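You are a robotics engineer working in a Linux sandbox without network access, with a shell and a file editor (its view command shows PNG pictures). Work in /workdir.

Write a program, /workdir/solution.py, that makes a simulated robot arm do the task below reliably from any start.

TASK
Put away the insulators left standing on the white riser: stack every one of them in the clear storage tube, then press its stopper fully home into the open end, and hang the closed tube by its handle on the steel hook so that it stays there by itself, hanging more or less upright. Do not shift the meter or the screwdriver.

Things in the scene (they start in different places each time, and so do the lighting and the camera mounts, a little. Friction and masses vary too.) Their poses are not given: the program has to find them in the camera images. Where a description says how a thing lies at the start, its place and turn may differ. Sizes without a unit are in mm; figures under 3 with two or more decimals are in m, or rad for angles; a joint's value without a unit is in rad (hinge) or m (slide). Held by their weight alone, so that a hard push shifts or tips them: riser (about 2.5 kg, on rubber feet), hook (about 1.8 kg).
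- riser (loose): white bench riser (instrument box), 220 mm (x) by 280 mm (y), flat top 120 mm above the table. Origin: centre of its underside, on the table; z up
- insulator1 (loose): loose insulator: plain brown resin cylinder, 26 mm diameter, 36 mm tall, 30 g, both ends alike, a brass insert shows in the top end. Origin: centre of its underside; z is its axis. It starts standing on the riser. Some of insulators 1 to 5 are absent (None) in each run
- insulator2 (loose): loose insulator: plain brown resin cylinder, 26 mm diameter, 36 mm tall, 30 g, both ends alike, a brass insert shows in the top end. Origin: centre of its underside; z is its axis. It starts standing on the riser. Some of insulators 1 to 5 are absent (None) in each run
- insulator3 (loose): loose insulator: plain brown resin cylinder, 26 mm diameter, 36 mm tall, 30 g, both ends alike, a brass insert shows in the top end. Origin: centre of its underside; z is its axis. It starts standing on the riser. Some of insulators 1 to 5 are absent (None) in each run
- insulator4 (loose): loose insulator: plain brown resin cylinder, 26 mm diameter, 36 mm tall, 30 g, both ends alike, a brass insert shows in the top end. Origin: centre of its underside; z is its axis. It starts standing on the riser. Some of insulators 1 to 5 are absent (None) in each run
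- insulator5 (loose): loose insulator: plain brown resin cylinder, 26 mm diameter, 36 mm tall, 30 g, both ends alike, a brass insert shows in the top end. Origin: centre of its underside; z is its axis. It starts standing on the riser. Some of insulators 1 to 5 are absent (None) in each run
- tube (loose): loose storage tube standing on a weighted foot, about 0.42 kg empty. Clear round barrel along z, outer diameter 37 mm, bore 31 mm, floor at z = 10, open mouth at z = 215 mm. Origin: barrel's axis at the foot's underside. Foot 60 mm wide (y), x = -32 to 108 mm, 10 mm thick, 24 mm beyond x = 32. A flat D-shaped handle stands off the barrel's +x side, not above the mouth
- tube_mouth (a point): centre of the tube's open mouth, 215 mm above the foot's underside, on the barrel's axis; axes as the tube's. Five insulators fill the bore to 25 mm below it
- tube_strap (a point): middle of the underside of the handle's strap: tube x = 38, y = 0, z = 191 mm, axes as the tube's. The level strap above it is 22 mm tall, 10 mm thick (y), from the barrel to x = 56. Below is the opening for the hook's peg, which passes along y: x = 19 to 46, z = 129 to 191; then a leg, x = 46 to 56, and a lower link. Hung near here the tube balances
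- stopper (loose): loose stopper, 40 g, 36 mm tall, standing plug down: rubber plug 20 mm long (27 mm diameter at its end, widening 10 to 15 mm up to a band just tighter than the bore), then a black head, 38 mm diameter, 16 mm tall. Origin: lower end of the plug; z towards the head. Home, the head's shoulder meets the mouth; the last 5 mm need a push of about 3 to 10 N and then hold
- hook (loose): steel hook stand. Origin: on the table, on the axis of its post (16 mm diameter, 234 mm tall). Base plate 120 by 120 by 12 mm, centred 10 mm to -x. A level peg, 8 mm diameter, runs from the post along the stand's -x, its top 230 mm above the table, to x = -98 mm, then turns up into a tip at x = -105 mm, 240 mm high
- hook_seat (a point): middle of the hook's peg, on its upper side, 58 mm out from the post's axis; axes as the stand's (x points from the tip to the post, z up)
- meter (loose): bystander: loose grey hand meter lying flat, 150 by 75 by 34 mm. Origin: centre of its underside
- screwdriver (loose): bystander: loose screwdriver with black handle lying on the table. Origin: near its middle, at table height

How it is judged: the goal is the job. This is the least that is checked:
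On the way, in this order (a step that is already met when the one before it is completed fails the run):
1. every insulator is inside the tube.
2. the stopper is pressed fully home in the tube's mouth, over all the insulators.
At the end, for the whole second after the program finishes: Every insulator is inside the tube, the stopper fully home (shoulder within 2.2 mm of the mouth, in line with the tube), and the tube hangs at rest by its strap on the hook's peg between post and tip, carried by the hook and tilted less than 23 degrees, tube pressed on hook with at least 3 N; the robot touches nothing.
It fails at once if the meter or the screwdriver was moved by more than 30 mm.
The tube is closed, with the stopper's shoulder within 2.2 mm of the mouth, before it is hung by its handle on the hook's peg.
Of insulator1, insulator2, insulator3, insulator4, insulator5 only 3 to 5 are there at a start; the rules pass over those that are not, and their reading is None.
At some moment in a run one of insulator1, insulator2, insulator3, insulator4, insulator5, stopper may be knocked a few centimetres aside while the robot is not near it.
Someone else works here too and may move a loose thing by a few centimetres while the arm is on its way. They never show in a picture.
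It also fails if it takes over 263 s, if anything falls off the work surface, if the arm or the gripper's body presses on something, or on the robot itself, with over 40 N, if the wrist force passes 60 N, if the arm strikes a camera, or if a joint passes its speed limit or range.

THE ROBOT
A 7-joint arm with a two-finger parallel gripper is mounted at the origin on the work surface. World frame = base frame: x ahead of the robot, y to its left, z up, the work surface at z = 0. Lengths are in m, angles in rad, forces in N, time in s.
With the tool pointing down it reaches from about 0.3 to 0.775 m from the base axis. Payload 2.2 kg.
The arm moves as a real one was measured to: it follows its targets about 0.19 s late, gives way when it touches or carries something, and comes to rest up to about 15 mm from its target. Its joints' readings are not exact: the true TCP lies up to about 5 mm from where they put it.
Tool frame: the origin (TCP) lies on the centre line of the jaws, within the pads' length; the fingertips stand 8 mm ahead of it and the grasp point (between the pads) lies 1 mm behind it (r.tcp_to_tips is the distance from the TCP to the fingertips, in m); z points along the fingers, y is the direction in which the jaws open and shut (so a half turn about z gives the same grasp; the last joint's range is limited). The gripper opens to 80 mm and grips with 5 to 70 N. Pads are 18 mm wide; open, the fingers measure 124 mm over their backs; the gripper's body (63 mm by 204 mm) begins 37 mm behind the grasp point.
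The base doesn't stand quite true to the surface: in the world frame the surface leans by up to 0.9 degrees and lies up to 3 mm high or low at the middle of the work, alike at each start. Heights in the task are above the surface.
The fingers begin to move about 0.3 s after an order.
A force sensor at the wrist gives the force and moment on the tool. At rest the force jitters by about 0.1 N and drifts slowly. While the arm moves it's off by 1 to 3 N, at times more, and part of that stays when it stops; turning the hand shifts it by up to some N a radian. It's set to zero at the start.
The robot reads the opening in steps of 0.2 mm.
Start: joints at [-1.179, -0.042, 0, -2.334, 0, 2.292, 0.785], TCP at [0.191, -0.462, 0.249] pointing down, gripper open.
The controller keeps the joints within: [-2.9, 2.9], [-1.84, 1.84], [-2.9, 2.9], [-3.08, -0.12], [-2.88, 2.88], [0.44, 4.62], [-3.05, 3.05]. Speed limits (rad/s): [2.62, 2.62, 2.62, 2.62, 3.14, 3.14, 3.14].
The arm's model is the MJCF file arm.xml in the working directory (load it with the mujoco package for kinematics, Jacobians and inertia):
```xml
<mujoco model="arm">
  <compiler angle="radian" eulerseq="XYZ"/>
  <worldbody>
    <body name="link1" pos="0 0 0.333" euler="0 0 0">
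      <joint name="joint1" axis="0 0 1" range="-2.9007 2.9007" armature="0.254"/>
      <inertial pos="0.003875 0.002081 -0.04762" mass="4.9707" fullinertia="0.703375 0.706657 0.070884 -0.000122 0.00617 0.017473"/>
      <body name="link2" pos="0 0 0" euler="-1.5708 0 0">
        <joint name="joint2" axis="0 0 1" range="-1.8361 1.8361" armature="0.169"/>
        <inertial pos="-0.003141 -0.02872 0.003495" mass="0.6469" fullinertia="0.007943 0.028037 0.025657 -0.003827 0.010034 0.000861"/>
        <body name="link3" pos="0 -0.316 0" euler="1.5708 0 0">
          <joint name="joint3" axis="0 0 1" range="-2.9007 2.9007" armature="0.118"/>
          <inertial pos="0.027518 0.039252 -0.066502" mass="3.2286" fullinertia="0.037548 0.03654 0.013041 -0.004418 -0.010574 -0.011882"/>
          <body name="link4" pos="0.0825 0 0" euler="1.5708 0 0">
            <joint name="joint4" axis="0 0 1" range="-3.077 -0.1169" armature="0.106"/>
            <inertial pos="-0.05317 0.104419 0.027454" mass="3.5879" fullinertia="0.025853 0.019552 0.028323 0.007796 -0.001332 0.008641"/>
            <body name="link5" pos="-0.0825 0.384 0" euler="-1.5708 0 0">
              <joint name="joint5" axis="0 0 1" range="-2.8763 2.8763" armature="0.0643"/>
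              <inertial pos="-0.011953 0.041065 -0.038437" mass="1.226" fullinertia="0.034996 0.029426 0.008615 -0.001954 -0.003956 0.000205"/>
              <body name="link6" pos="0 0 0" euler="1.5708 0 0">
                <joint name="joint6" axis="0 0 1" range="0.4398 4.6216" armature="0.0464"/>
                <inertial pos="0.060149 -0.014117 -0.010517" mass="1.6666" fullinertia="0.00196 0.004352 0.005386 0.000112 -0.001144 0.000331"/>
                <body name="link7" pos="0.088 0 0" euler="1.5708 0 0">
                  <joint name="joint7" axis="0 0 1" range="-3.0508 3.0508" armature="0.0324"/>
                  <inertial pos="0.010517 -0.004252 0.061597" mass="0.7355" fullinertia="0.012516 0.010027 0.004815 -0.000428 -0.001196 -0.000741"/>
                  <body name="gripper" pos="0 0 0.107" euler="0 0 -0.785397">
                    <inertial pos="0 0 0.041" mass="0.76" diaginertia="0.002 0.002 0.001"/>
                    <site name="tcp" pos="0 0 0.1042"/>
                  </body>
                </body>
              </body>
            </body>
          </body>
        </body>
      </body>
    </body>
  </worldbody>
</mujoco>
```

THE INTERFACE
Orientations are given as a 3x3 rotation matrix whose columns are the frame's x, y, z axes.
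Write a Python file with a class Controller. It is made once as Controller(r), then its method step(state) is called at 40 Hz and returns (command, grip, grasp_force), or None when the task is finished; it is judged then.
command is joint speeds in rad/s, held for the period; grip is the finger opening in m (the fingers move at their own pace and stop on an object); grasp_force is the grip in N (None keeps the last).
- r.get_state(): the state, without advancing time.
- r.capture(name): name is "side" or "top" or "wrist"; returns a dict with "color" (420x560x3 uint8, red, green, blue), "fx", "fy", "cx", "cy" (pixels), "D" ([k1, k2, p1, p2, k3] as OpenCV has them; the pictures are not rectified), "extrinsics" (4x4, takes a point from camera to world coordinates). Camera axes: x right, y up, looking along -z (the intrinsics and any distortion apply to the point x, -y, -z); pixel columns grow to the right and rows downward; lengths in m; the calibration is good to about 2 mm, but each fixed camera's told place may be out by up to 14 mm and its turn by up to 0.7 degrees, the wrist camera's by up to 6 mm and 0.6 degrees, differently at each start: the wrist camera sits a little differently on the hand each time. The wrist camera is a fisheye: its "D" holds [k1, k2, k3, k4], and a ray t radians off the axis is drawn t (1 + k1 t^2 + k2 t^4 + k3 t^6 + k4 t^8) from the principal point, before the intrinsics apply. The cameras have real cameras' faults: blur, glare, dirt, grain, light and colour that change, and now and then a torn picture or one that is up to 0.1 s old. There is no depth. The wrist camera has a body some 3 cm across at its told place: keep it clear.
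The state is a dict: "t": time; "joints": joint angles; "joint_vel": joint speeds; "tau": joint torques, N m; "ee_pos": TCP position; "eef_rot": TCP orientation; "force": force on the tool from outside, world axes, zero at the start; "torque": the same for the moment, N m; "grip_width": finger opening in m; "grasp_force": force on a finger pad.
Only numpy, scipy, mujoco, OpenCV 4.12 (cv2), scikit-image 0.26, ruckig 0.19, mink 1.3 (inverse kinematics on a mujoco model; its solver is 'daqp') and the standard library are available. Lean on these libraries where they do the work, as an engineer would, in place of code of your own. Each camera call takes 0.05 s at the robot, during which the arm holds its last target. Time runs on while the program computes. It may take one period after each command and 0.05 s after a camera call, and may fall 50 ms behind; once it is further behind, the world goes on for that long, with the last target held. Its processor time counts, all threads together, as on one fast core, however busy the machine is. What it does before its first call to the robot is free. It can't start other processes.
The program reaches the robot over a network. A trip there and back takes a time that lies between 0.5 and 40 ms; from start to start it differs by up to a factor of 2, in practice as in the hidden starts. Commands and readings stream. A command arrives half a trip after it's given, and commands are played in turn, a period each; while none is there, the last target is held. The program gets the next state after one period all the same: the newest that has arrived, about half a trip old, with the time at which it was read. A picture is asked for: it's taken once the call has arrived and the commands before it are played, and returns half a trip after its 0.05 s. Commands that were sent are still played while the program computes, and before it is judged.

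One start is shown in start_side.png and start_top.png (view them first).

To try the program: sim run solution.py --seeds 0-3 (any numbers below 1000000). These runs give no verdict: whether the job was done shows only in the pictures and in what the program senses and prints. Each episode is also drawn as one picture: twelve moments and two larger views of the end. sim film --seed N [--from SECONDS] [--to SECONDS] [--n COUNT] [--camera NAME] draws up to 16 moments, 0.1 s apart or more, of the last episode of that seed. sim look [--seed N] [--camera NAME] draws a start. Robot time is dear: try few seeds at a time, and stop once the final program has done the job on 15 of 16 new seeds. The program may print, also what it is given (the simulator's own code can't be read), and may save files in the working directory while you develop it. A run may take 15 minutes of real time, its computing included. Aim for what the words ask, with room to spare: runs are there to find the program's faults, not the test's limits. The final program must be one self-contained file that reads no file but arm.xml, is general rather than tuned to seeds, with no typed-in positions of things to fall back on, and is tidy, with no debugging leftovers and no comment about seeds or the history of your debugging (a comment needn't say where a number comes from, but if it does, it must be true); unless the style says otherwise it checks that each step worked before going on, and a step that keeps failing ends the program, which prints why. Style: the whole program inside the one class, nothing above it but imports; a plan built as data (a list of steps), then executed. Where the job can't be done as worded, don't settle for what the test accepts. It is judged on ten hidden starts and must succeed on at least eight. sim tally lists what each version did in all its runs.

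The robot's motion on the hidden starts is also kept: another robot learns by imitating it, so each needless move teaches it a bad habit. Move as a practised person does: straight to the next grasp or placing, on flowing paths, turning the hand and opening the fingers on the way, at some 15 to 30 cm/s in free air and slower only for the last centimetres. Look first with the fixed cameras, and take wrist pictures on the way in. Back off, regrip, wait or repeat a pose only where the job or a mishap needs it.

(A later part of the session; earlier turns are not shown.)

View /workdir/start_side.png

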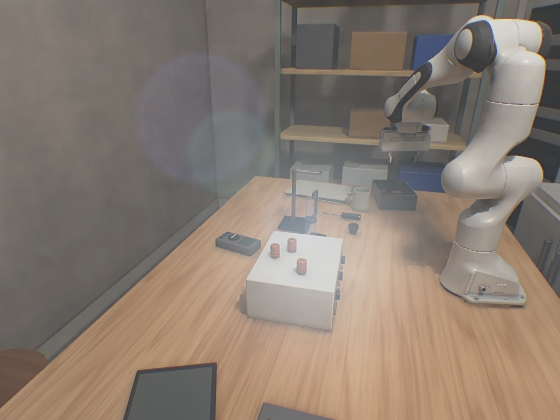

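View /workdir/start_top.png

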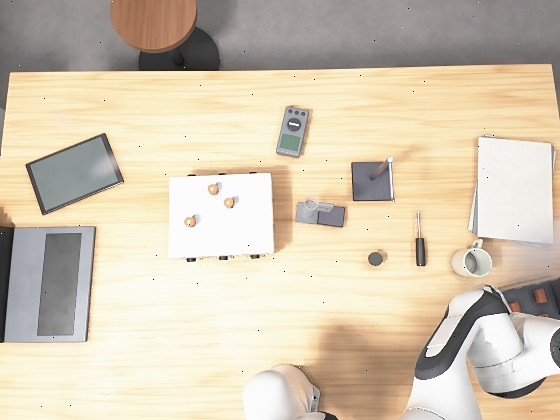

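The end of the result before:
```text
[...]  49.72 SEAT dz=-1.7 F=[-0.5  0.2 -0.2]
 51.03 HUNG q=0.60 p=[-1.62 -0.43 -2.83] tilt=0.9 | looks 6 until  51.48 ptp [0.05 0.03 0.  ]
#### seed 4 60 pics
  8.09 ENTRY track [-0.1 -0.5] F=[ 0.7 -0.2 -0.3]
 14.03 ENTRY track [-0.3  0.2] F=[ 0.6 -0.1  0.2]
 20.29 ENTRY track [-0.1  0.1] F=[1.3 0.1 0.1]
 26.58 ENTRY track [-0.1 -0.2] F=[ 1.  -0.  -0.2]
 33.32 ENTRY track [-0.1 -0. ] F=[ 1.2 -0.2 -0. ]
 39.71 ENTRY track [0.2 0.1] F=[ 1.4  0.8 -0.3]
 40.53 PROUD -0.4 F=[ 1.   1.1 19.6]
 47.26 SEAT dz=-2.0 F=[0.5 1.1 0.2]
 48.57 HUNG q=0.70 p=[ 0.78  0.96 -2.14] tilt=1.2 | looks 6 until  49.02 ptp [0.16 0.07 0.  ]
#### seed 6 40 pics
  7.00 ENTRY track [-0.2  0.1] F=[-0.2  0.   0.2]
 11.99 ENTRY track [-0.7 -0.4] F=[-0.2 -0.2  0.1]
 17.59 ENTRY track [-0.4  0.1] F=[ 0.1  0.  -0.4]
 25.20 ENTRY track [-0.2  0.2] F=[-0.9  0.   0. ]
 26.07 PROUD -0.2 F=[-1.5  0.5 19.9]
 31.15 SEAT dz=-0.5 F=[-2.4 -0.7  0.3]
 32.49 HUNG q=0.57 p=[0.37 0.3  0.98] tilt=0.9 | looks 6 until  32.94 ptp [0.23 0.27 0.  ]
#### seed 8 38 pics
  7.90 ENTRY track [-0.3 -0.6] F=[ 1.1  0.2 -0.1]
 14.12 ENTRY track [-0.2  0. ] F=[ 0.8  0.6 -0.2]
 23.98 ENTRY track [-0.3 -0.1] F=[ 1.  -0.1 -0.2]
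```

```bash
cd /workdir; python dev/ev.py 8 14 19.5 | cut -c1-110; sim film --seed 8 --from 14.9 --to 16.4 --n 6 --camera side; ls -t pics | head -3
```

```bash
cd /workdir/dev; cat > raw.py <<'E'
from rp import *
d=load(sys.argv[1]); L=[]
for k in sys.argv[2:]:
    p=d['pics'][int(k)]; im=cv2.resize(p['shot']['color'][40:340,80:480],None,fx=1.5,fy=1.5,interpolation=cv2.INTER_CUBIC); cv2.putText(im,f"{k} {p['t']:.1f}",(5,20),0,.7,(255,255,255),2); L.append(im)
sheet(L)
E
python raw.py 8 20 21 22 23 24 25 26 27 37
```

View /workdir/dev/T.png

```text
 14.12 ENTRY track [-0.2  0. ] F=[ 0.8  0.6 -0.2]
 14.60 PIC 20 wrist v=0.001
 14.62      weak insulator None
 14.62    hook q=0.78 sh=1.00 L=569 sur=4.7 lag=1 d=[ 0.2 -0.1 -0.9  0. ]
 14.62    stopper q=0.86 sh=1.00 L=59 sur=0.0 lag=1 d=[ 0.   0.1  0.  -0. ]
 14.62    tube q=0.58 sh=0.88 L=384 sur=8.4 lag=0 d=[-0.3 -0.6  0.5 -0.1]
 14.62 === pick
 15.77 PIC 21 wrist v=0.270
 15.77      weak insulator q=0.00 sh=0.79 L=42
 15.79      weak insulator q=0.00 sh=0.74 L=42
 15.79      weak insulator q=0.00 sh=0.71 L=42
 15.79      weak insulator q=0.00 sh=0.95 L=57
 15.84    stopper q=0.88 sh=1.00 L=52 sur=0.0 lag=1 d=[-0.  0. -0. -0.]
 15.84    riser q=0.79 sh=0.73 L=275 sur=0.1 lag=4 d=[-0.   0.   0.1  0. ]
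 15.84    hook q=0.87 sh=1.00 L=435 sur=2.4 lag=6 d=[0.  0.2 0.2 0. ]
 15.84    tube q=0.54 sh=1.00 L=428 sur=0.8 lag=7 d=[0.  0.  0.1 0. ]
 15.84 stroke [-0.  -0.   0.2  0.2 -0.3  0. ]
 16.51 PIC 22 wrist v=0.272
 16.51      weak insulator q=0.00 sh=1.00 L=70
 16.53      weak insulator q=0.00 sh=0.26 L=17
 16.53      weak insulator q=0.00 sh=1.00 L=71
 16.53      weak insulator q=0.00 sh=0.55 L=36
 16.58    hook q=0.91 sh=0.75 L=247 sur=0.5 lag=2 d=[0.1 0.1 0.1 0. ]
 16.58    tube q=0.73 sh=1.00 L=294 sur=0.5 lag=7 d=[ 0.   0.1 -0.1  0. ]
 16.58    riser q=0.59 sh=0.74 L=316 sur=3.8 lag=-7 d=[-0.4 -0.5  1.7  0.1]
 16.58 stroke [-0.3 -0.2  0.4  0.9 -0.4 -0.1]
 17.02 PIC 23 wrist v=0.173
 17.02      weak insulator q=0.00 sh=1.00 L=94
 17.02      weak insulator q=0.00 sh=0.33 L=28
 17.02      weak insulator None
 17.02      weak insulator q=0.00 sh=0.71 L=68
 17.02    riser q=0.55 sh=0.70 L=328 sur=2.1 lag=-10 d=[ 0.3 -0.4  1.5  0. ]
 17.02 stroke [-0.1 -0.5 -0.  -1.  -0.  -0.1]
 17.21 PIC 24 wrist v=0.027
 17.21      weak insulator q=0.00 sh=1.00 L=108
 17.23      weak insulator q=0.00 sh=0.48 L=45
 17.23      weak insulator q=0.00 sh=0.45 L=42
 17.23      weak insulator q=0.00 sh=0.64 L=66
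 17.26    riser q=0.58 sh=0.64 L=306 sur=2.2 lag=-6 d=[ 1.   0.2 -0.6  0.1]
 17.26 stroke [ 0.6 -0.6  0.5 -1.1 -0.9 -0. ]
 17.45 PIC 25 wrist v=0.003
 17.45      weak insulator q=0.00 sh=1.00 L=110
 17.48      weak insulator q=0.00 sh=0.48 L=46
 17.48      weak insulator q=0.00 sh=0.29 L=26
 17.48      weak insulator q=0.00 sh=0.62 L=64
 17.48    riser q=0.57 sh=0.64 L=307 sur=1.7 lag=2 d=[ 0.1  0.1 -0.7  0. ]
 17.48 stroke [-0.  -0.1  0.2 -0.5 -0.7 -0.3]
 17.69 PIC 26 wrist v=0.003
 17.69      weak insulator q=0.00 sh=1.00 L=109
 17.69      weak insulator q=0.00 sh=0.48 L=48
 17.69      weak insulator q=0.00 sh=0.50 L=51
 17.69      weak insulator q=0.00 sh=0.60 L=61
 17.72    riser q=0.59 sh=0.64 L=307 sur=1.0 lag=2 d=[ 0.1  0.1  0.1 -0. ]
 17.72 stroke [ 0.1 -0.   0.  -0.3 -0.5  0.2]
 18.73 PIC 27 wrist v=0.001
 18.73    riser q=0.68 sh=0.90 L=400 sur=2.7 lag=-1 d=[ 0.1 -0.1 -0.1 -0.1]
 18.73      weak insulator q=0.32 sh=1.00 L=72
 18.73      weak insulator q=0.00 sh=1.00 L=73
 18.73      weak insulator q=0.42 sh=1.00 L=65
 18.73      weak insulator q=0.00 sh=1.00 L=71
 18.73      weak insulator q=0.00 sh=0.52 L=30
 18.73      weak insulator q=0.00 sh=1.00 L=65
 18.73      weak insulator q=0.00 sh=0.79 L=47
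 18.73      weak insulator q=0.00 sh=1.00 L=69
 18.73      weak insulator q=0.00 sh=0.64 L=37
 18.73 === pick
picture: /workdir/pics/part_1_8.png
part_1_8.png
film_24_8.png
film_24_6.png
```

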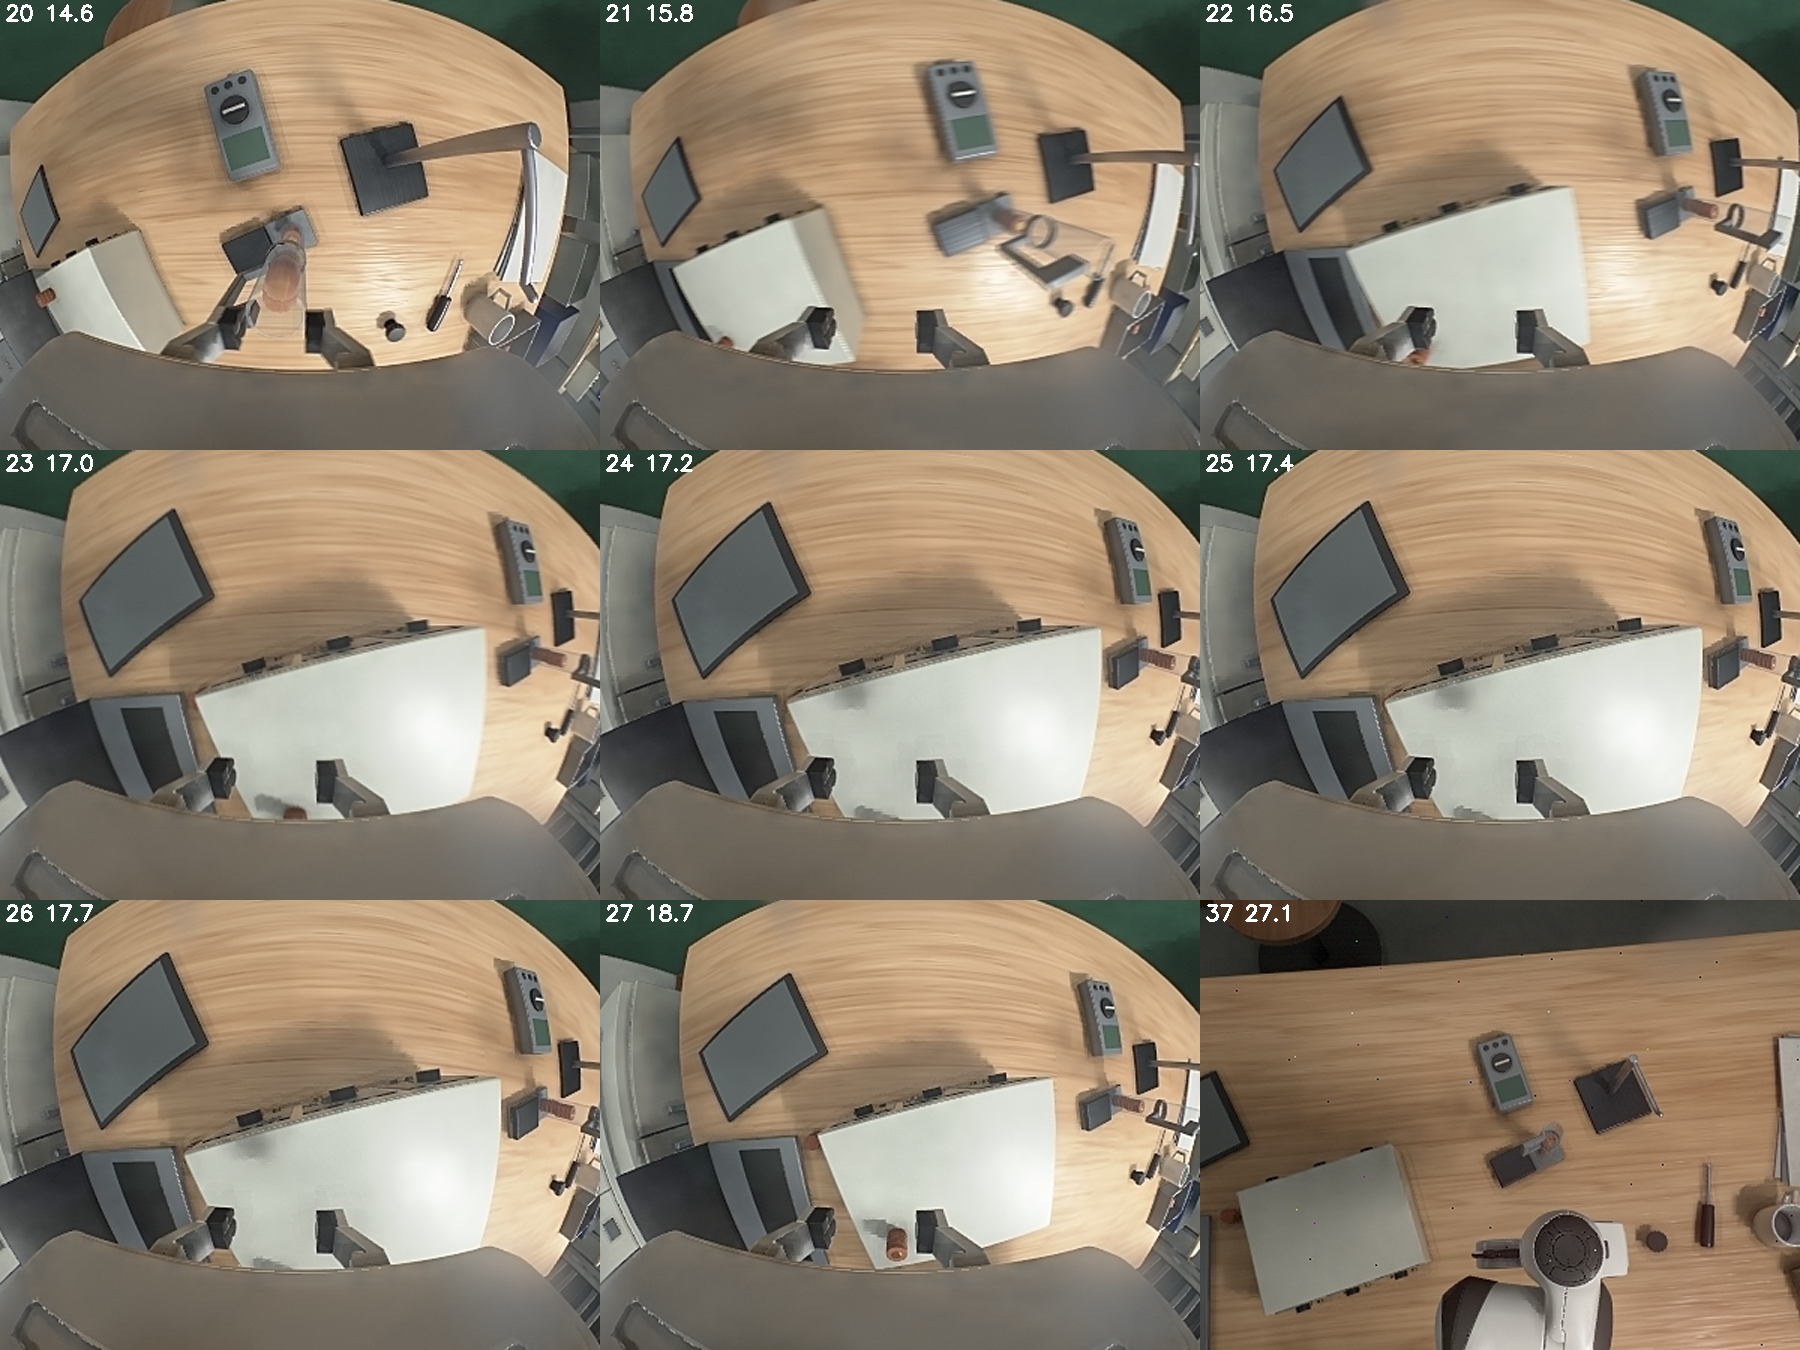

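```bash
cd /workdir/dev; cat > z.py <<'E'
from rp import *
d=load(8); L=[]
for k,(u,v) in ((37,(100,250)),(35,(100,250)),(27,(222,200))):
    im=d['pics'][k]['shot']['color'][v-30:v+30,u-30:u+30]; L.append(cv2.resize(im,None,fx=10,fy=10,interpolation=cv2.INTER_CUBIC))
sheet(L)
c,pic=restore(d,0); c,pic=restore(d,20); Rr,p=c.pose('riser'); print(p,c.yaw_of('riser'),[(c.pose(n)[1]-p)@Rr*1e3 for n in c.insulators()])
E
python z.py; cd ..; sim film --seed 8 --from 15.0 --to 15.9 --n 9 --camera top
```

View /workdir/dev/T.png

View /workdir/pics/part_1_8.png

```text
[ 0.41  0.29 -0.01] 0.21691422942646593 [array([-45.88,  87.94, 120.  ]), array([ 67.76,  67.16, 120.  ])]
picture: /workdir/pics/part_2_8.png
```

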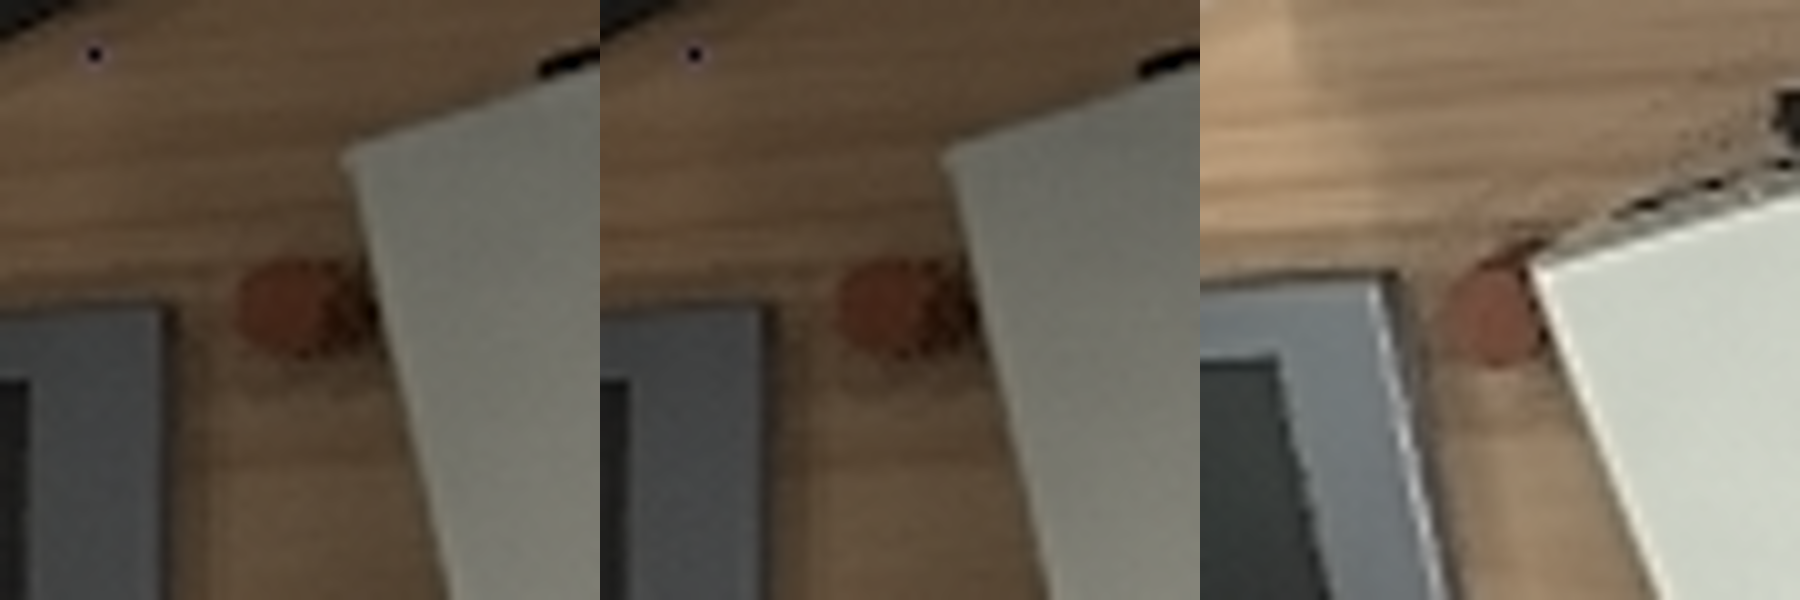

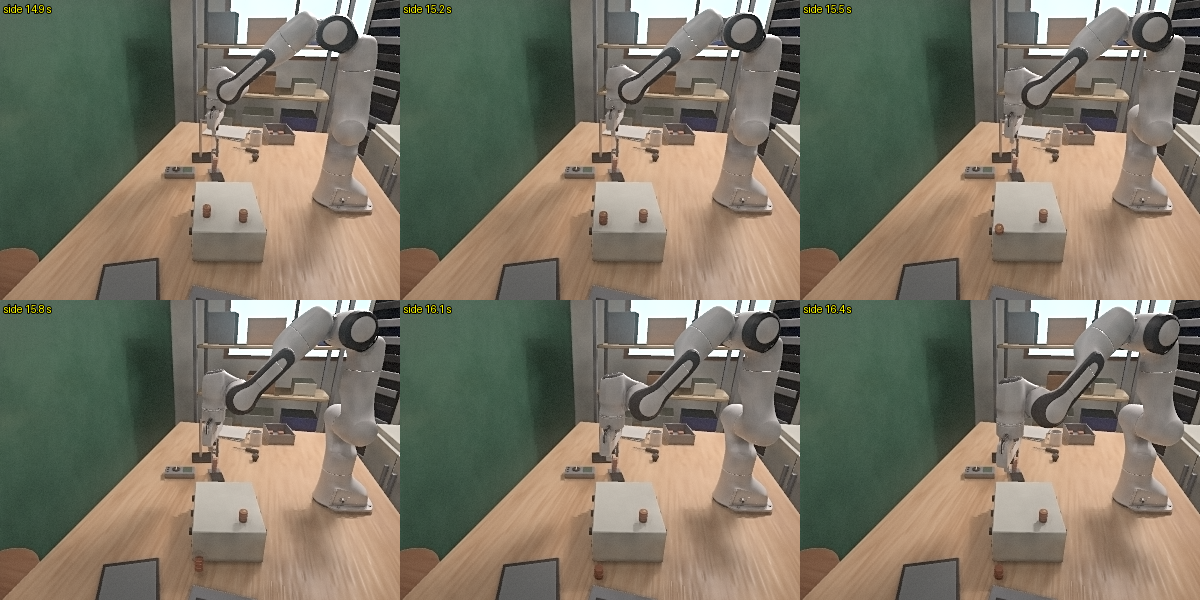

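```bash
cd /workdir; python - <<'E'
import sys; sys.path.insert(0,'dev')
import edit
from edit import *
rep('''        "stopper": SimpleNamespace(height=0.032''','''        "lying insulator": SimpleNamespace(height=0.013, opening=0.056, width=0.026, force=30.0),
        "stopper": SimpleNamespace(height=0.032''')
rep("    PIECE_HEIGHT = 0.036            # insulator and stopper alike\n","")
rep("    SPEED = 0.27\n","    TIPPING = 1.2                   # tilt of the hand at which a lying insulator settles on its end\n    SPEED = 0.27\n")
meth('filling_steps','''
    def filling_steps(self):
        """Steps for each known insulator: first those that a knock would most easily send overboard."""
        R, p = self.pose("riser")

        def urgency(name):
            margin = np.array(self.FACES["riser"].size) / 2 - np.abs((self.pose(name)[1] - p) @ R)[:2]
            return self.things[name].kind == "lying insulator", margin.min()

        steps = []
        for name in sorted(self.insulators(), key=urgency):
            if self.things[name].kind == "lying insulator":
                steps += [(self.pick, name), (self.stand_up, name)]
            steps += [(self.pick, name), (self.drop_in, name)]
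        return steps
''')
rep('''        rise = self.PIECE_HEIGHT - grasp.height + self.r.tcp_to_tips + self.GATE
''','''        rise = self.shapes[kind].cloud[:, 2].max() - grasp.height + self.r.tcp_to_tips + self.GATE
        behind = [-0.008 * (kind == "lying insulator"), 0, 0]      # leaves its future foot sticking out
''')
rep("[0, 0, grasp.height + height], yaw)","[0, 0, grasp.height + height], yaw, behind)")
rep('''        if self.held is None:
            return None
        yaw = self.drop_yaw''','''        if self.held != "insulator":
            return None
        yaw = self.drop_yaw''')
rep('''        yield from self.open_fingers(self.GRASPS["insulator"].opening)
        self.stacked += 1
        self.loosen("tube", 0.001)
        yield from self.look(["tube", "hook", "riser", "stopper", *self.insulators()])
''','''        self.grip = self.GRASPS["insulator"].opening
        yield from self.until(self.now + 0.1)
        yield from self.see((yield from self.snap("top")), ["riser", *self.insulators(), "stopper"])
        yield from self.open_fingers(self.grip)
        self.stacked += 1
        self.loosen("tube", 0.001)
        yield from self.look(["tube", "hook", "stopper"])
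''')
meth('check_riser','''
    def stand_up(self, name):
        """Sets the lying insulator in the fingers down on its end, in the middle of the riser."""
        if self.held != "lying insulator":
            return None
        yaw = self.tipping_yaw()
        end = self.x[self.HELD] + [-0.018, 0, -0.013]
        height = self.RISER_TOP + 0.013 * np.cos(self.TIPPING)
        yield from self.until((yield from self.swing_to(self.hand_over("riser", [0, 0, height + 0.07], yaw))) - 0.2)
        yield from self.until(self.stroke_to(self.hand_over("riser", [0, 0, height + 0.02], yaw, end, self.TIPPING), 0.1))
        down = self.stroke_to(self.hand_over("riser", [0, 0, height], yaw, end, self.TIPPING), 0.04)
        yield from self.guard(down, 2.5)
        yield from self.open_fingers(0.05)
        yield from self.until(self.now + 0.3)
        yield from self.until(self.stroke([0, 0, 0.05, 0, 0, 0], 0.15) - 0.15)
        yield from self.until(self.stroke_to(self.hand_over("riser", [0, 0, self.RISER_TOP + 0.1], yaw), 0.1))
        self.add_thing(name, "insulator", *self.pose("riser")[1][:2], 0.0, self.RISER_TOP)
        yield from self.look([name], name)

    def check_riser(self):
        """Makes sure that no insulator is still out; any that is goes into the plan."""
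        if not self.insulators():
            top = self.photo("top")
            yield from self.see(top, ["riser"], "riser")
            self.find_insulators(top)
        if self.stacked + len(self.insulators()) < self.expected:
            yield from self.hunt()
        if self.insulators():
            self.plan[:0] = self.filling_steps()
            return "an insulator is still out"
        if self.stacked < self.expected:
            return "an insulator is lost"
''')
rep("            near = end - self.now < 0.3\n            last_looks += near\n","            near = end - self.now < 0.3\n")
rep("""        last_looks = 0
        while last_looks < 4:
""","""        last_looks = unseen = 0
        while last_looks < 6 and unseen < 3:
""")
rep("""            if near:
                end = max(end, self.now + 0.2)
""","""            if near:
                end = max(end, self.now + 0.2)
                last_looks, unseen = last_looks + 1, unseen + (name not in seen)
""")
meth('look_again','''
    def look_again(self, name):
        """Rises for a wider view and searches afresh for a thing."""
        yield from self.back_off(0.07)
        picture = yield from self.snap()
        self.things[name].confirmed = False
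        if name not in (yield from self.see(picture, ["riser", name], name)) and name in self.insulators():
            del self.things[name]
            self.find_insulators(picture)
        elif name == "stopper" and not self.things[name].confirmed:
            yield from self.find_stopper()

    def find_stopper(self):
        yield from self.stand_back()
        self.things.pop("stopper", None)
        if not self.find(self.photo("top"), "stopper"):
            raise RuntimeError("the stopper is not seen standing anywhere")

    def hunt(self):
        """Seeks an insulator that has fallen over or off the riser, and views it from above."""
        self.find_insulators(self.photo("top"), fallen=True)
        R, p = self.pose("riser")
        sides = [p + R @ side for side in ([0.17, 0, 0], [-0.17, 0, 0], [0, 0.2, 0], [0, -0.2, 0])]
        sides.sort(key=lambda side: np.linalg.norm(side - self.goal()[:3]))
        for _ in range(6):
            suspects = self.insulators()
            if not suspects and not sides:
                return
            spot = self.pose(suspects[0])[1] if suspects else sides.pop(0)
            outward = np.arctan2(spot[1], spot[0])
            reach = np.clip(np.linalg.norm(spot[:2]) - self.mount[0, 3], 0.28, 0.72)
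            view = np.r_[reach * np.cos(outward), reach * np.sin(outward), 0.19, 0, 0, outward]
            if self.clearance(view[None], self.hand_boxes(self.grip), self.obstacles()) < 0.02:
                view[2] = 0.28
            yield from self.until((yield from self.swing_to(view)))
            picture = yield from self.snap()
            for name in suspects:
                del self.things[name]
            self.find_insulators(picture, fallen=True)
            if suspects and self.insulators():
                return
''')
rep('''            yield from self.stand_back()
            if not self.find(self.photo("top"), "stopper"):
                raise RuntimeError("the stopper was dropped and is not seen standing")
''','''            yield from self.find_stopper()
''')
meth('hand_over','''
    def hand_over(self, name, point, yaw, tool_point=(0, 0, 0), tilt=0.0):
        """Path coordinates that truly put tool_point at a point of a thing.

        The hand is square to the table, or tilted so that the fingers point along yaw.
        """
        R, p = self.pose(name)
        _, slope_x, slope_y = self.x[self.PLANE]
        true = np.r_[0, 0, 0, slope_y + tilt * np.sin(yaw), -slope_x - tilt * np.cos(yaw), yaw]
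        true[:3] = p + R @ point - self.attitude(true) @ tool_point
        R, p, _ = self.kinematics(self.joints_for(true) - self.x[self.JOINTS])
        axis = np.cross([0, 0, -1], R[:, 2])
        lean = axis / np.sinc(np.arccos(np.clip(-R[2, 2], -1, 1)) / np.pi)
        heading = (self.rotation(-lean) @ R)[:, 0]
        return np.r_[p, lean[:2], yaw + (np.arctan2(heading[1], heading[0]) - yaw + np.pi) % (2 * np.pi) - np.pi]
''')
rep('''    def hand(self):''','''    def joints_for(self, pose):
        """Joint angles for a pose, reached by leaning over from the upright hand."""
        outward = np.arctan2(pose[1], pose[0])
        q = np.array([outward, 0.2, 0, -2.1, 0, 2.3, outward - pose[5] + np.pi / 4])
        for share in np.linspace(0, 1, 2 + int(np.linalg.norm(pose[3:5]) / 0.3)):
            q = self.solve(pose * [1, 1, 1, share, share, 1], q, 4)
        return q

    def hand(self):''')
meth('pick_yaw','''
    def tipping_yaw(self):
        """The yaw at which the hand tilts over the riser with most room for its joints and body."""
        p, limits = self.pose("riser")[1], self.model.jnt_range
        outward, points = np.arctan2(p[1], p[0]), self.obstacles("riser")
        margins = {}
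        for yaw in self.yaws_in_range(outward + np.array([-1.9, -1.6, 1.6, 1.9, 2.2]), "riser"):
            pose = self.hand_over("riser", [0, 0, self.RISER_TOP + 0.03], yaw, tilt=self.TIPPING)
            q = self.joints_for(pose)
            margins[yaw] = min((q - limits[:, 0]).min(), (limits[:, 1] - q).min(),
                               5 * self.clearance(pose[None], self.hand_boxes(0.05), points))
        return max(margins, key=margins.get)

    def pick_yaw(self, name, grasp):
        """The yaw that leaves room for the hand and needs little turning before and after."""
        kind, start = self.things[name].kind, self.goal()[5]
        p = self.pose(name)[1] + [0, 0, grasp.height]
        points = self.obstacles(name)
        points = points[np.linalg.norm(points[:, :2] - p[:2], axis=1) < 0.16]
        boxes = self.hand_boxes(grasp.opening)
        near = self.clutter - p[:2]
        near = near[np.linalg.norm(near, axis=1) > 0.03] if kind == "stopper" else near[:0]

        def askew(yaw, other):
            return abs((yaw - self.yaw_of(other) + np.pi / 2) % np.pi - np.pi / 2)

        costs = {}
        for yaw in self.yaws_in_range(start + np.arange(-36, 37) * 0.15, name):
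            if kind == "lying insulator":
                onward = 15 * askew(yaw, name) + 100 * (askew(yaw, name) > 0.45)
            else:
                onward = askew(yaw, "tube") if kind == "stopper" else abs(self.drop_yaw(yaw) - yaw)
            column = np.array([np.r_[p + [0, 0, h], 0, 0, yaw] for h in np.arange(0, 0.2, 0.03)])
            room = self.clearance(column, boxes, points)
            x, y = np.abs(near @ [[np.cos(yaw), -np.sin(yaw)], [np.sin(yaw), np.cos(yaw)]]).T
            over_clutter = 1.5 * np.any((x < 0.025) & (y < 0.06)) + 0.7 * np.any((x < 0.04) & (y < 0.12))
            costs[yaw] = (abs(yaw - start) + onward + over_clutter
                          + 100 * max(0, 0.025 - room) + 1000 * max(0, 0.01 - room))
            yield from self.breathe()
        return min(costs, key=costs.get)
''')
rep('''        d = (points[None] - path[:, None, :3]).astype(np.float32)
        c, s = np.cos(path[:, 5:], dtype=np.float32), np.sin(path[:, 5:], dtype=np.float32)
        local = c * d[..., 0] + s * d[..., 1], s * d[..., 0] - c * d[..., 1], -d[..., 2]
''','''        turns = (Rotation.from_rotvec(path[:, 3:] * [1, 1, 0]) * Rotation.from_rotvec(path[:, 3:] * [0, 0, 1])).as_matrix()
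        local = (points[None] - path[:, None, :3]) @ (turns * [1, -1, -1])
        local = np.ascontiguousarray(local.transpose(2, 0, 1), np.float32)
''')
rep("        cruise = max(length / speed, abs(delta[5]) / self.TURN_SPEED)\n","        turn = np.hypot(delta[5], 1.7 * np.linalg.norm(delta[3:5]))\n        cruise = max(length / speed, turn / self.TURN_SPEED)\n")
rep("np.sqrt(abs(delta[5]) / 4.0)","np.sqrt(turn / 4.0)")
rep("        if speed < 0.1:\n","        if speed < 0.1 and turn < 0.1:\n")
rep('''            "stopper": [rod(''','''            "lying insulator": [rod((-18, 0, 13), (18, 0, 13), 13)],
            "stopper": [rod(''')
rep('''            "palm": [''','''            "link": [box(-70, 70, -70, 70, -70, 70, 500)],
            "body": [box(-35, 95, -110, 110, -110, 0, 500)],
            "palm": [''')
rep("def add_thing(self, name, kind, x, y, yaw):","def add_thing(self, name, kind, x, y, yaw, support=0.0):")
rep("self.reset(index, [x, y, yaw, 0],","self.reset(index, [x, y, yaw, support],")
rep("height above its support","height above the table")
rep('if thing.kind == "insulator"]','if thing.kind.endswith("insulator")]')
meth('stand','''
    def stand(self, x, y, yaw, support=0.0):
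        """Rotation and origin of a thing that stands at x, y, at a height above the table."""
        height, slope_x, slope_y = self.x[self.PLANE]
        z = height + slope_x * (x - self.MIDDLE) + slope_y * y + support
        return self.rotation([slope_y, -slope_x, 0]) @ self.rotation([0, 0, yaw]), np.array([x, y, z])
''')
rep('''        thing = self.things[name]
        return self.stand(thing.kind, *self.x[thing.index])''','''        return self.stand(*self.x[self.things[name].index])''')
rep("self.stand(name, *places[i],","self.stand(*places[i],")
meth('fit','''
    def fit(self, picture, kind, R, p, solids, far=False):
        """Matches a thing near a pose. From far off, its outline is drawn anew halfway."""
        shape, sigma = self.shapes[kind], [0.008, 0.008, 0.004, 0.008, 0.008, 0.001 if kind in self.ROUND else 0.1]
        match = self.align(picture, shape, R, p, sigma, solids, spreads=(3, 2.5, 2) if far else (3, 2, 1.4, 1, 0.8))
        if far and match:
            support = p[2] - self.stand(*p[:2], 0.0)[1][2]
            R, p = self.stand(*match.p[:2], np.arctan2(match.R[1, 0], match.R[0, 0]), support)
            match = self.align(picture, shape, R, p, sigma, solids, spreads=(2, 1.4, 1, 0.8))
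        if match and kind in self.GRASPS and kind != "tube":
            bands = np.array([match.pixels - 2.0 * match.normals, match.pixels + 2.5 * match.normals])
            inside, outside = np.log(np.median(self.sample(picture.image, bands), axis=1) + 10)
            darker = outside - inside
            match.quality *= darker[0] > 0.2 if kind == "stopper" else darker[1] - darker[0] > 0.06
        return match
''')
rep("(0.58 if kind in self.ROUND else 0.42)",'(0.58 if kind in self.PIECES else 0.42)')
rep('''kind in self.GRASPS and kind != "tube":''','kind in self.PIECES:')
rep('''    ROUND = ("insulator", "stopper")\n''','''    PIECES = ("insulator", "lying insulator", "stopper")\n    ROUND = ("insulator", "stopper")\n''')
meth('snap','''
    def snap(self, camera="wrist"):
        """A picture on the move. The target is sent ahead first, as it stands still during the call."""
        self.lead = 0.035
        yield
        return self.photo(camera)
''')
rep('''                placed += [(self.held, *self.held_pose(R, p))]
''','''                placed += [(self.held, *self.held_pose(R, p))]
        else:
            placed += [("body", *self.hand())]
            joints = self.data.xpos[[self.model.body(f"link{i}").id for i in (2, 4, 6, 7)]]
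            placed += [("link", np.eye(3), place) for a, b in zip(joints, joints[1:]) for place in np.linspace(a, b, 4)]
''')
rep("wanted=None, until=0.0, reach=0.064):","wanted=None, until=0.0):")
rep("name == wanted, reach)","name == wanted)")
rep("def recognise(self, picture, name, wanted, reach):","def recognise(self, picture, name, wanted):")
rep("self.search(picture, name, solids, reach)","self.search(picture, name, solids)")
rep("match.length > 50","match.length > 30")
meth('search','''
    def search(self, picture, name, solids):
        """The best match for a thing within a knock's reach of where it was."""
        kind = self.things[name].kind
        R, p = self.pose(name)
        shifts = self.grid(0.112, 0.112, 0.004) if kind in self.ROUND else self.grid(0.064, 0.064, 0.004)
        if name in self.insulators():
            for other in set(self.insulators()) - {name}:
                shifts = shifts[np.linalg.norm(p + shifts - self.pose(other)[1], axis=1) > 0.022]
            shifts = shifts[self.over_riser(p + shifts) == self.over_riser(p)]
        shifts = shifts[~self.hidden(picture.p, p + shifts + [0, 0, 0.02], solids) | (kind not in self.PIECES)]
        starts = []
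        for turn in [0.0] if kind in self.ROUND else [0.0, -0.12, 0.12, -0.24, 0.24]:
            turned = R @ self.rotation([0, 0, turn])
            outline = self.outline(picture, self.shapes[kind], turned, p, [])
            if len(outline.points) >= 10 and len(shifts):
                scores = self.scan(picture, outline, turned, p, shifts)
                starts += [(scores[i], turned, p + shifts[i]) for i in self.peaks(shifts, scores, 4, 0.015)]
            yield from self.breathe()
        matches = []
        for _, turned, place in sorted(starts, key=lambda start: -start[0])[:4]:
            matches.append(self.fit(picture, kind, turned, place, solids))
            if self.convincing(matches[-1], kind, 0.2):
                break
            yield from self.breathe()
        return max((m for m in matches if m and m.share > 0.35), key=lambda m: m.quality, default=None)

    def over_riser(self, points):
        R, p = self.pose("riser")
        return np.all(np.abs((points - p) @ R)[..., :2] < np.array(self.FACES["riser"].size) / 2, axis=-1)
''')
meth('find_insulators','''
    def find_insulators(self, picture, fallen=False):
        """Adds the unknown insulators that stand on the riser; if fallen, also lying or around it."""
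        R, p = self.pose("riser")
        places = (self.grid(0.33, 0.36, 0.006) if fallen else self.grid(0.104, 0.134, 0.004)) @ R.T + p
        supports = self.RISER_TOP * self.over_riser(places)
        body = (places + np.outer(supports + 0.024, R[:, 2]))[:, None] + self.grid(0.007, 0.007, 0.007)
        colour = np.log(self.sample(picture.image, self.project(picture, body)) + 10)
        redness = (colour[..., 0] - colour[..., 1]).mean(1)
        for support in set(supports):
            redness[supports == support] -= np.median(redness[supports == support])
        redness[(redness < 0.08) | self.hidden(picture.p, body[:, 4], self.solids(picture))] = -np.inf
        ways = [("insulator", 0.0)] + [("lying insulator", yaw) for yaw in np.arange(8 * fallen) * np.pi / 8]
        for i in self.peaks(places, redness, 3 if fallen else 8, 0.028):
            solids = self.solids(picture)
            matches = [(self.fit(picture, kind, *self.stand(*places[i, :2], yaw, supports[i]), solids, True), kind)
                       for kind, yaw in ways]
            match, kind = max(matches, key=lambda m: m[0].quality if m[0] else 0.0)
            if self.convincing(match, kind) and match.share > 0.6 and all(
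                    np.linalg.norm(match.p - self.pose(other)[1]) > 0.024 for other in self.insulators()):
                name = f"insulator {next(self.numbers)}"
                self.add_thing(name, kind, *match.p[:2], np.arctan2(match.R[1, 0], match.R[0, 0]), supports[i])
                self.absorb(picture, name, match)
''')
rep('''(0.6 * picture.blur ** 2 if picture.camera == "wrist" else 1.2) ** 2''','''(0.6 * picture.blur ** 2 if picture.camera == "wrist" else 1.2) ** 2
        if name in ("riser", "meter"):      # their models leave out knobs and rounded edges
            weights = weights / 4''')
rep('''            for other in set(self.insulators()) - set(matched):
                place''','''            for other in [n for n in self.insulators() if n not in matched and self.pose(n)[1][2] > self.RISER_TOP / 2]:
                place''')
rep('''        clear, deadline = self.state["grip_width"] + 0.005, self.now + 2.0''','''        clear, deadline = self.GRASPS[self.held].width + 0.005, self.now + 2.0''')
rep('''        "tube": SimpleNamespace(height=0.204''','''        "closed tube": SimpleNamespace(height=0.204''')
edit.s=edit.s.replace('self.GRASPS["tube"]','self.GRASPS["closed tube"]').replace('self.still_held("tube")','self.still_held()').replace("def still_held(self, grasp=None)","def still_held(self)").replace("[grasp or self.held]","[self.held]")
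save()
E
cd dev; export OMP_NUM_THREADS=1; python off.py | cut -c1-130; cat > t2.py <<'E'
from rp import *
d=load(8)
for k in (37,27):
    c,pic=restore(d,k)
    for n in c.insulators(): c.x[c.things[n].index[3]]+=.12
    c.things.pop('insulator 2',None); c.numbers=iter(range(20,99)); t=time.time()
    c.find_insulators(pic,True); print(time.time()-t,[(n,c.things[n].kind,c.pose(n)[1]*1e3) for n in c.insulators()])
c.held='lying insulator'; c.held_turn=np.diag([1.,-1,-1])
for xy in ((.41,.29),(.6,.2),(.45,.4),(.62,.35),(.4,.15)):
    c.x[c.things['riser'].index[:2]]=xy; y=c.tipping_yaw(); po=c.hand_over('riser',[0,0,.15],y,tilt=1.2); q=c.joints_for(po); Rr,p,J=c.kinematics(q); print(xy,y-np.arctan2(xy[1],xy[0]),q,c.data.xpos[6],np.linalg.svd(J[:,c.USED])[1][-1],Rr[:,2],Rr[:,0])
E
python t2.py
```

```text
0 None 1.83 ris:0.70 hoo:0.79 met:0.55 tub:0.39 sto:0.90 ins:0.90 ins:0.82 ins:0.84 ins:0.85 ins:0.86 pad:0.82 [ 3.77 -2.76  0.96]
1 None 1.0 ris:0.73 hoo:0.73 met:0.71 tub:0.60 sto:0.90 ins:0.81 ins:0.82 ins:0.87 ins:0.85 ins:0.88 pad:0.82 [3.08 3.58 0.09] -0.
2 None 1.46 ris:0.72 hoo:0.71 met:0.67 tub:0.45 sto:0.87 ins:0.90 ins:0.91 ins:0.80 ins:0.91 ins:0.84 pad:0.82 [ 4.66 -0.81 -0.94]
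3 None 1.75 ris:0.87 hoo:0.59 met:0.58 tub:0.59 sto:0.88 ins:0.91 ins:0.92 ins:0.87 ins:0.90 ins:0.91 pad:0.75 [-0.03 -0.85  1.87]
4 None 1.64 ris:0.82 hoo:0.65 met:0.49 tub:0.55 sto:0.93 ins:0.92 ins:0.88 ins:0.92 ins:0.91 ins:0.84 pad:0.79 [-0.45 -0.55 -5.01]
5 None 0.65 ris:0.70 hoo:0.82 met:0.64 tub:0.59 sto:0.90 ins:0.85 ins:0.88 ins:0.87 ins:0.84 ins:0.76 pad:0.79 [-2.76 -1.83 -4.09]
6 None 0.74 ris:0.75 hoo:0.69 met:0.47 tub:0.57 sto:0.91 ins:0.78 ins:0.86 ins:0.87 pad:0.77 [ 0.57 -2.1   3.29] -0.14
7 None 0.78 ris:0.84 hoo:0.68 met:0.68 tub:0.57 sto:0.90 ins:0.86 ins:0.81 ins:0.80 ins:0.76 pad:0.80 [1.05 1.05 0.11] 0.04
8 None 0.6 ris:0.76 hoo:0.80 met:0.60 tub:0.57 sto:0.87 ins:0.86 ins:0.76 ins:0.89 pad:0.79 [ 1.37 -2.74  0.18] -0.08
9 None 1.05 ris:0.77 hoo:0.62 met:0.58 tub:0.51 sto:0.88 ins:0.81 ins:0.71 ins:0.73 ins:0.74 pad:0.76 [2.28 1.85 0.24] -0.01
10 None 0.87 ris:0.91 hoo:0.72 met:0.64 tub:0.51 sto:0.88 ins:0.89 ins:0.86 ins:0.88 pad:0.84 [ 4.24  3.01 -3.33] -0.01
11 None 0.78 ris:0.88 hoo:0.80 met:0.55 tub:0.66 sto:0.91 ins:0.82 ins:0.88 ins:0.77 ins:0.91 ins:0.91 pad:0.82 [ 4.75 -1.58 -1.81
12 None 1.11 ris:0.80 hoo:0.53 met:0.51 tub:0.44 sto:0.93 ins:0.87 ins:0.80 ins:0.81 ins:0.85 pad:0.80 [-1.34 -0.03  2.67] -0.08
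13 None 1.21 ris:0.88 hoo:0.57 met:0.68 tub:0.47 sto:0.84 ins:0.81 ins:0.70 ins:0.78 pad:0.81 [ 1.67 -3.12  0.94] -0.07
3.8732614517211914 []
0.4232041835784912 [('insulator 1', 'insulator', array([346.1 , 371.18, 113.76]))]
(0.41, 0.29) 2.2 [ 0.35  0.69  0.   -1.7   0.62  1.35 -1.89] [0.55 0.2  0.3 ] 0.1677686043602481 [-0.88  0.28 -0.38] [-0.36  0.14  0.92]
(0.6, 0.2) 2.2 [ 0.08  1.16  0.   -0.87  0.73  1.08 -1.63] [0.7  0.05 0.29] 0.06087310125102421 [-0.76  0.53 -0.38] [-0.3   0.24  0.92]
(0.45, 0.4) 2.2 [ 0.48  1.01  0.   -1.14  0.69  1.17 -1.71] [0.6  0.31 0.29] 0.09845386611004019 [-0.91  0.18 -0.38] [-0.37  0.11  0.92]
(0.62, 0.35) 1.6000000000000003 [ 0.25  0.99  0.   -1.21  1.08  1.58 -1.46] [0.65 0.17 0.28] 0.11357341601331783 [-0.48  0.79 -0.38] [-0.19  0.33  0.92]
(0.4, 0.15) 2.2 [ 0.07  0.52  0.   -2.01  0.59  1.45 -1.98] [0.52 0.03 0.3 ] 0.19842396233988638 [-0.78  0.5  -0.38] [-0.31  0.22  0.93]
```

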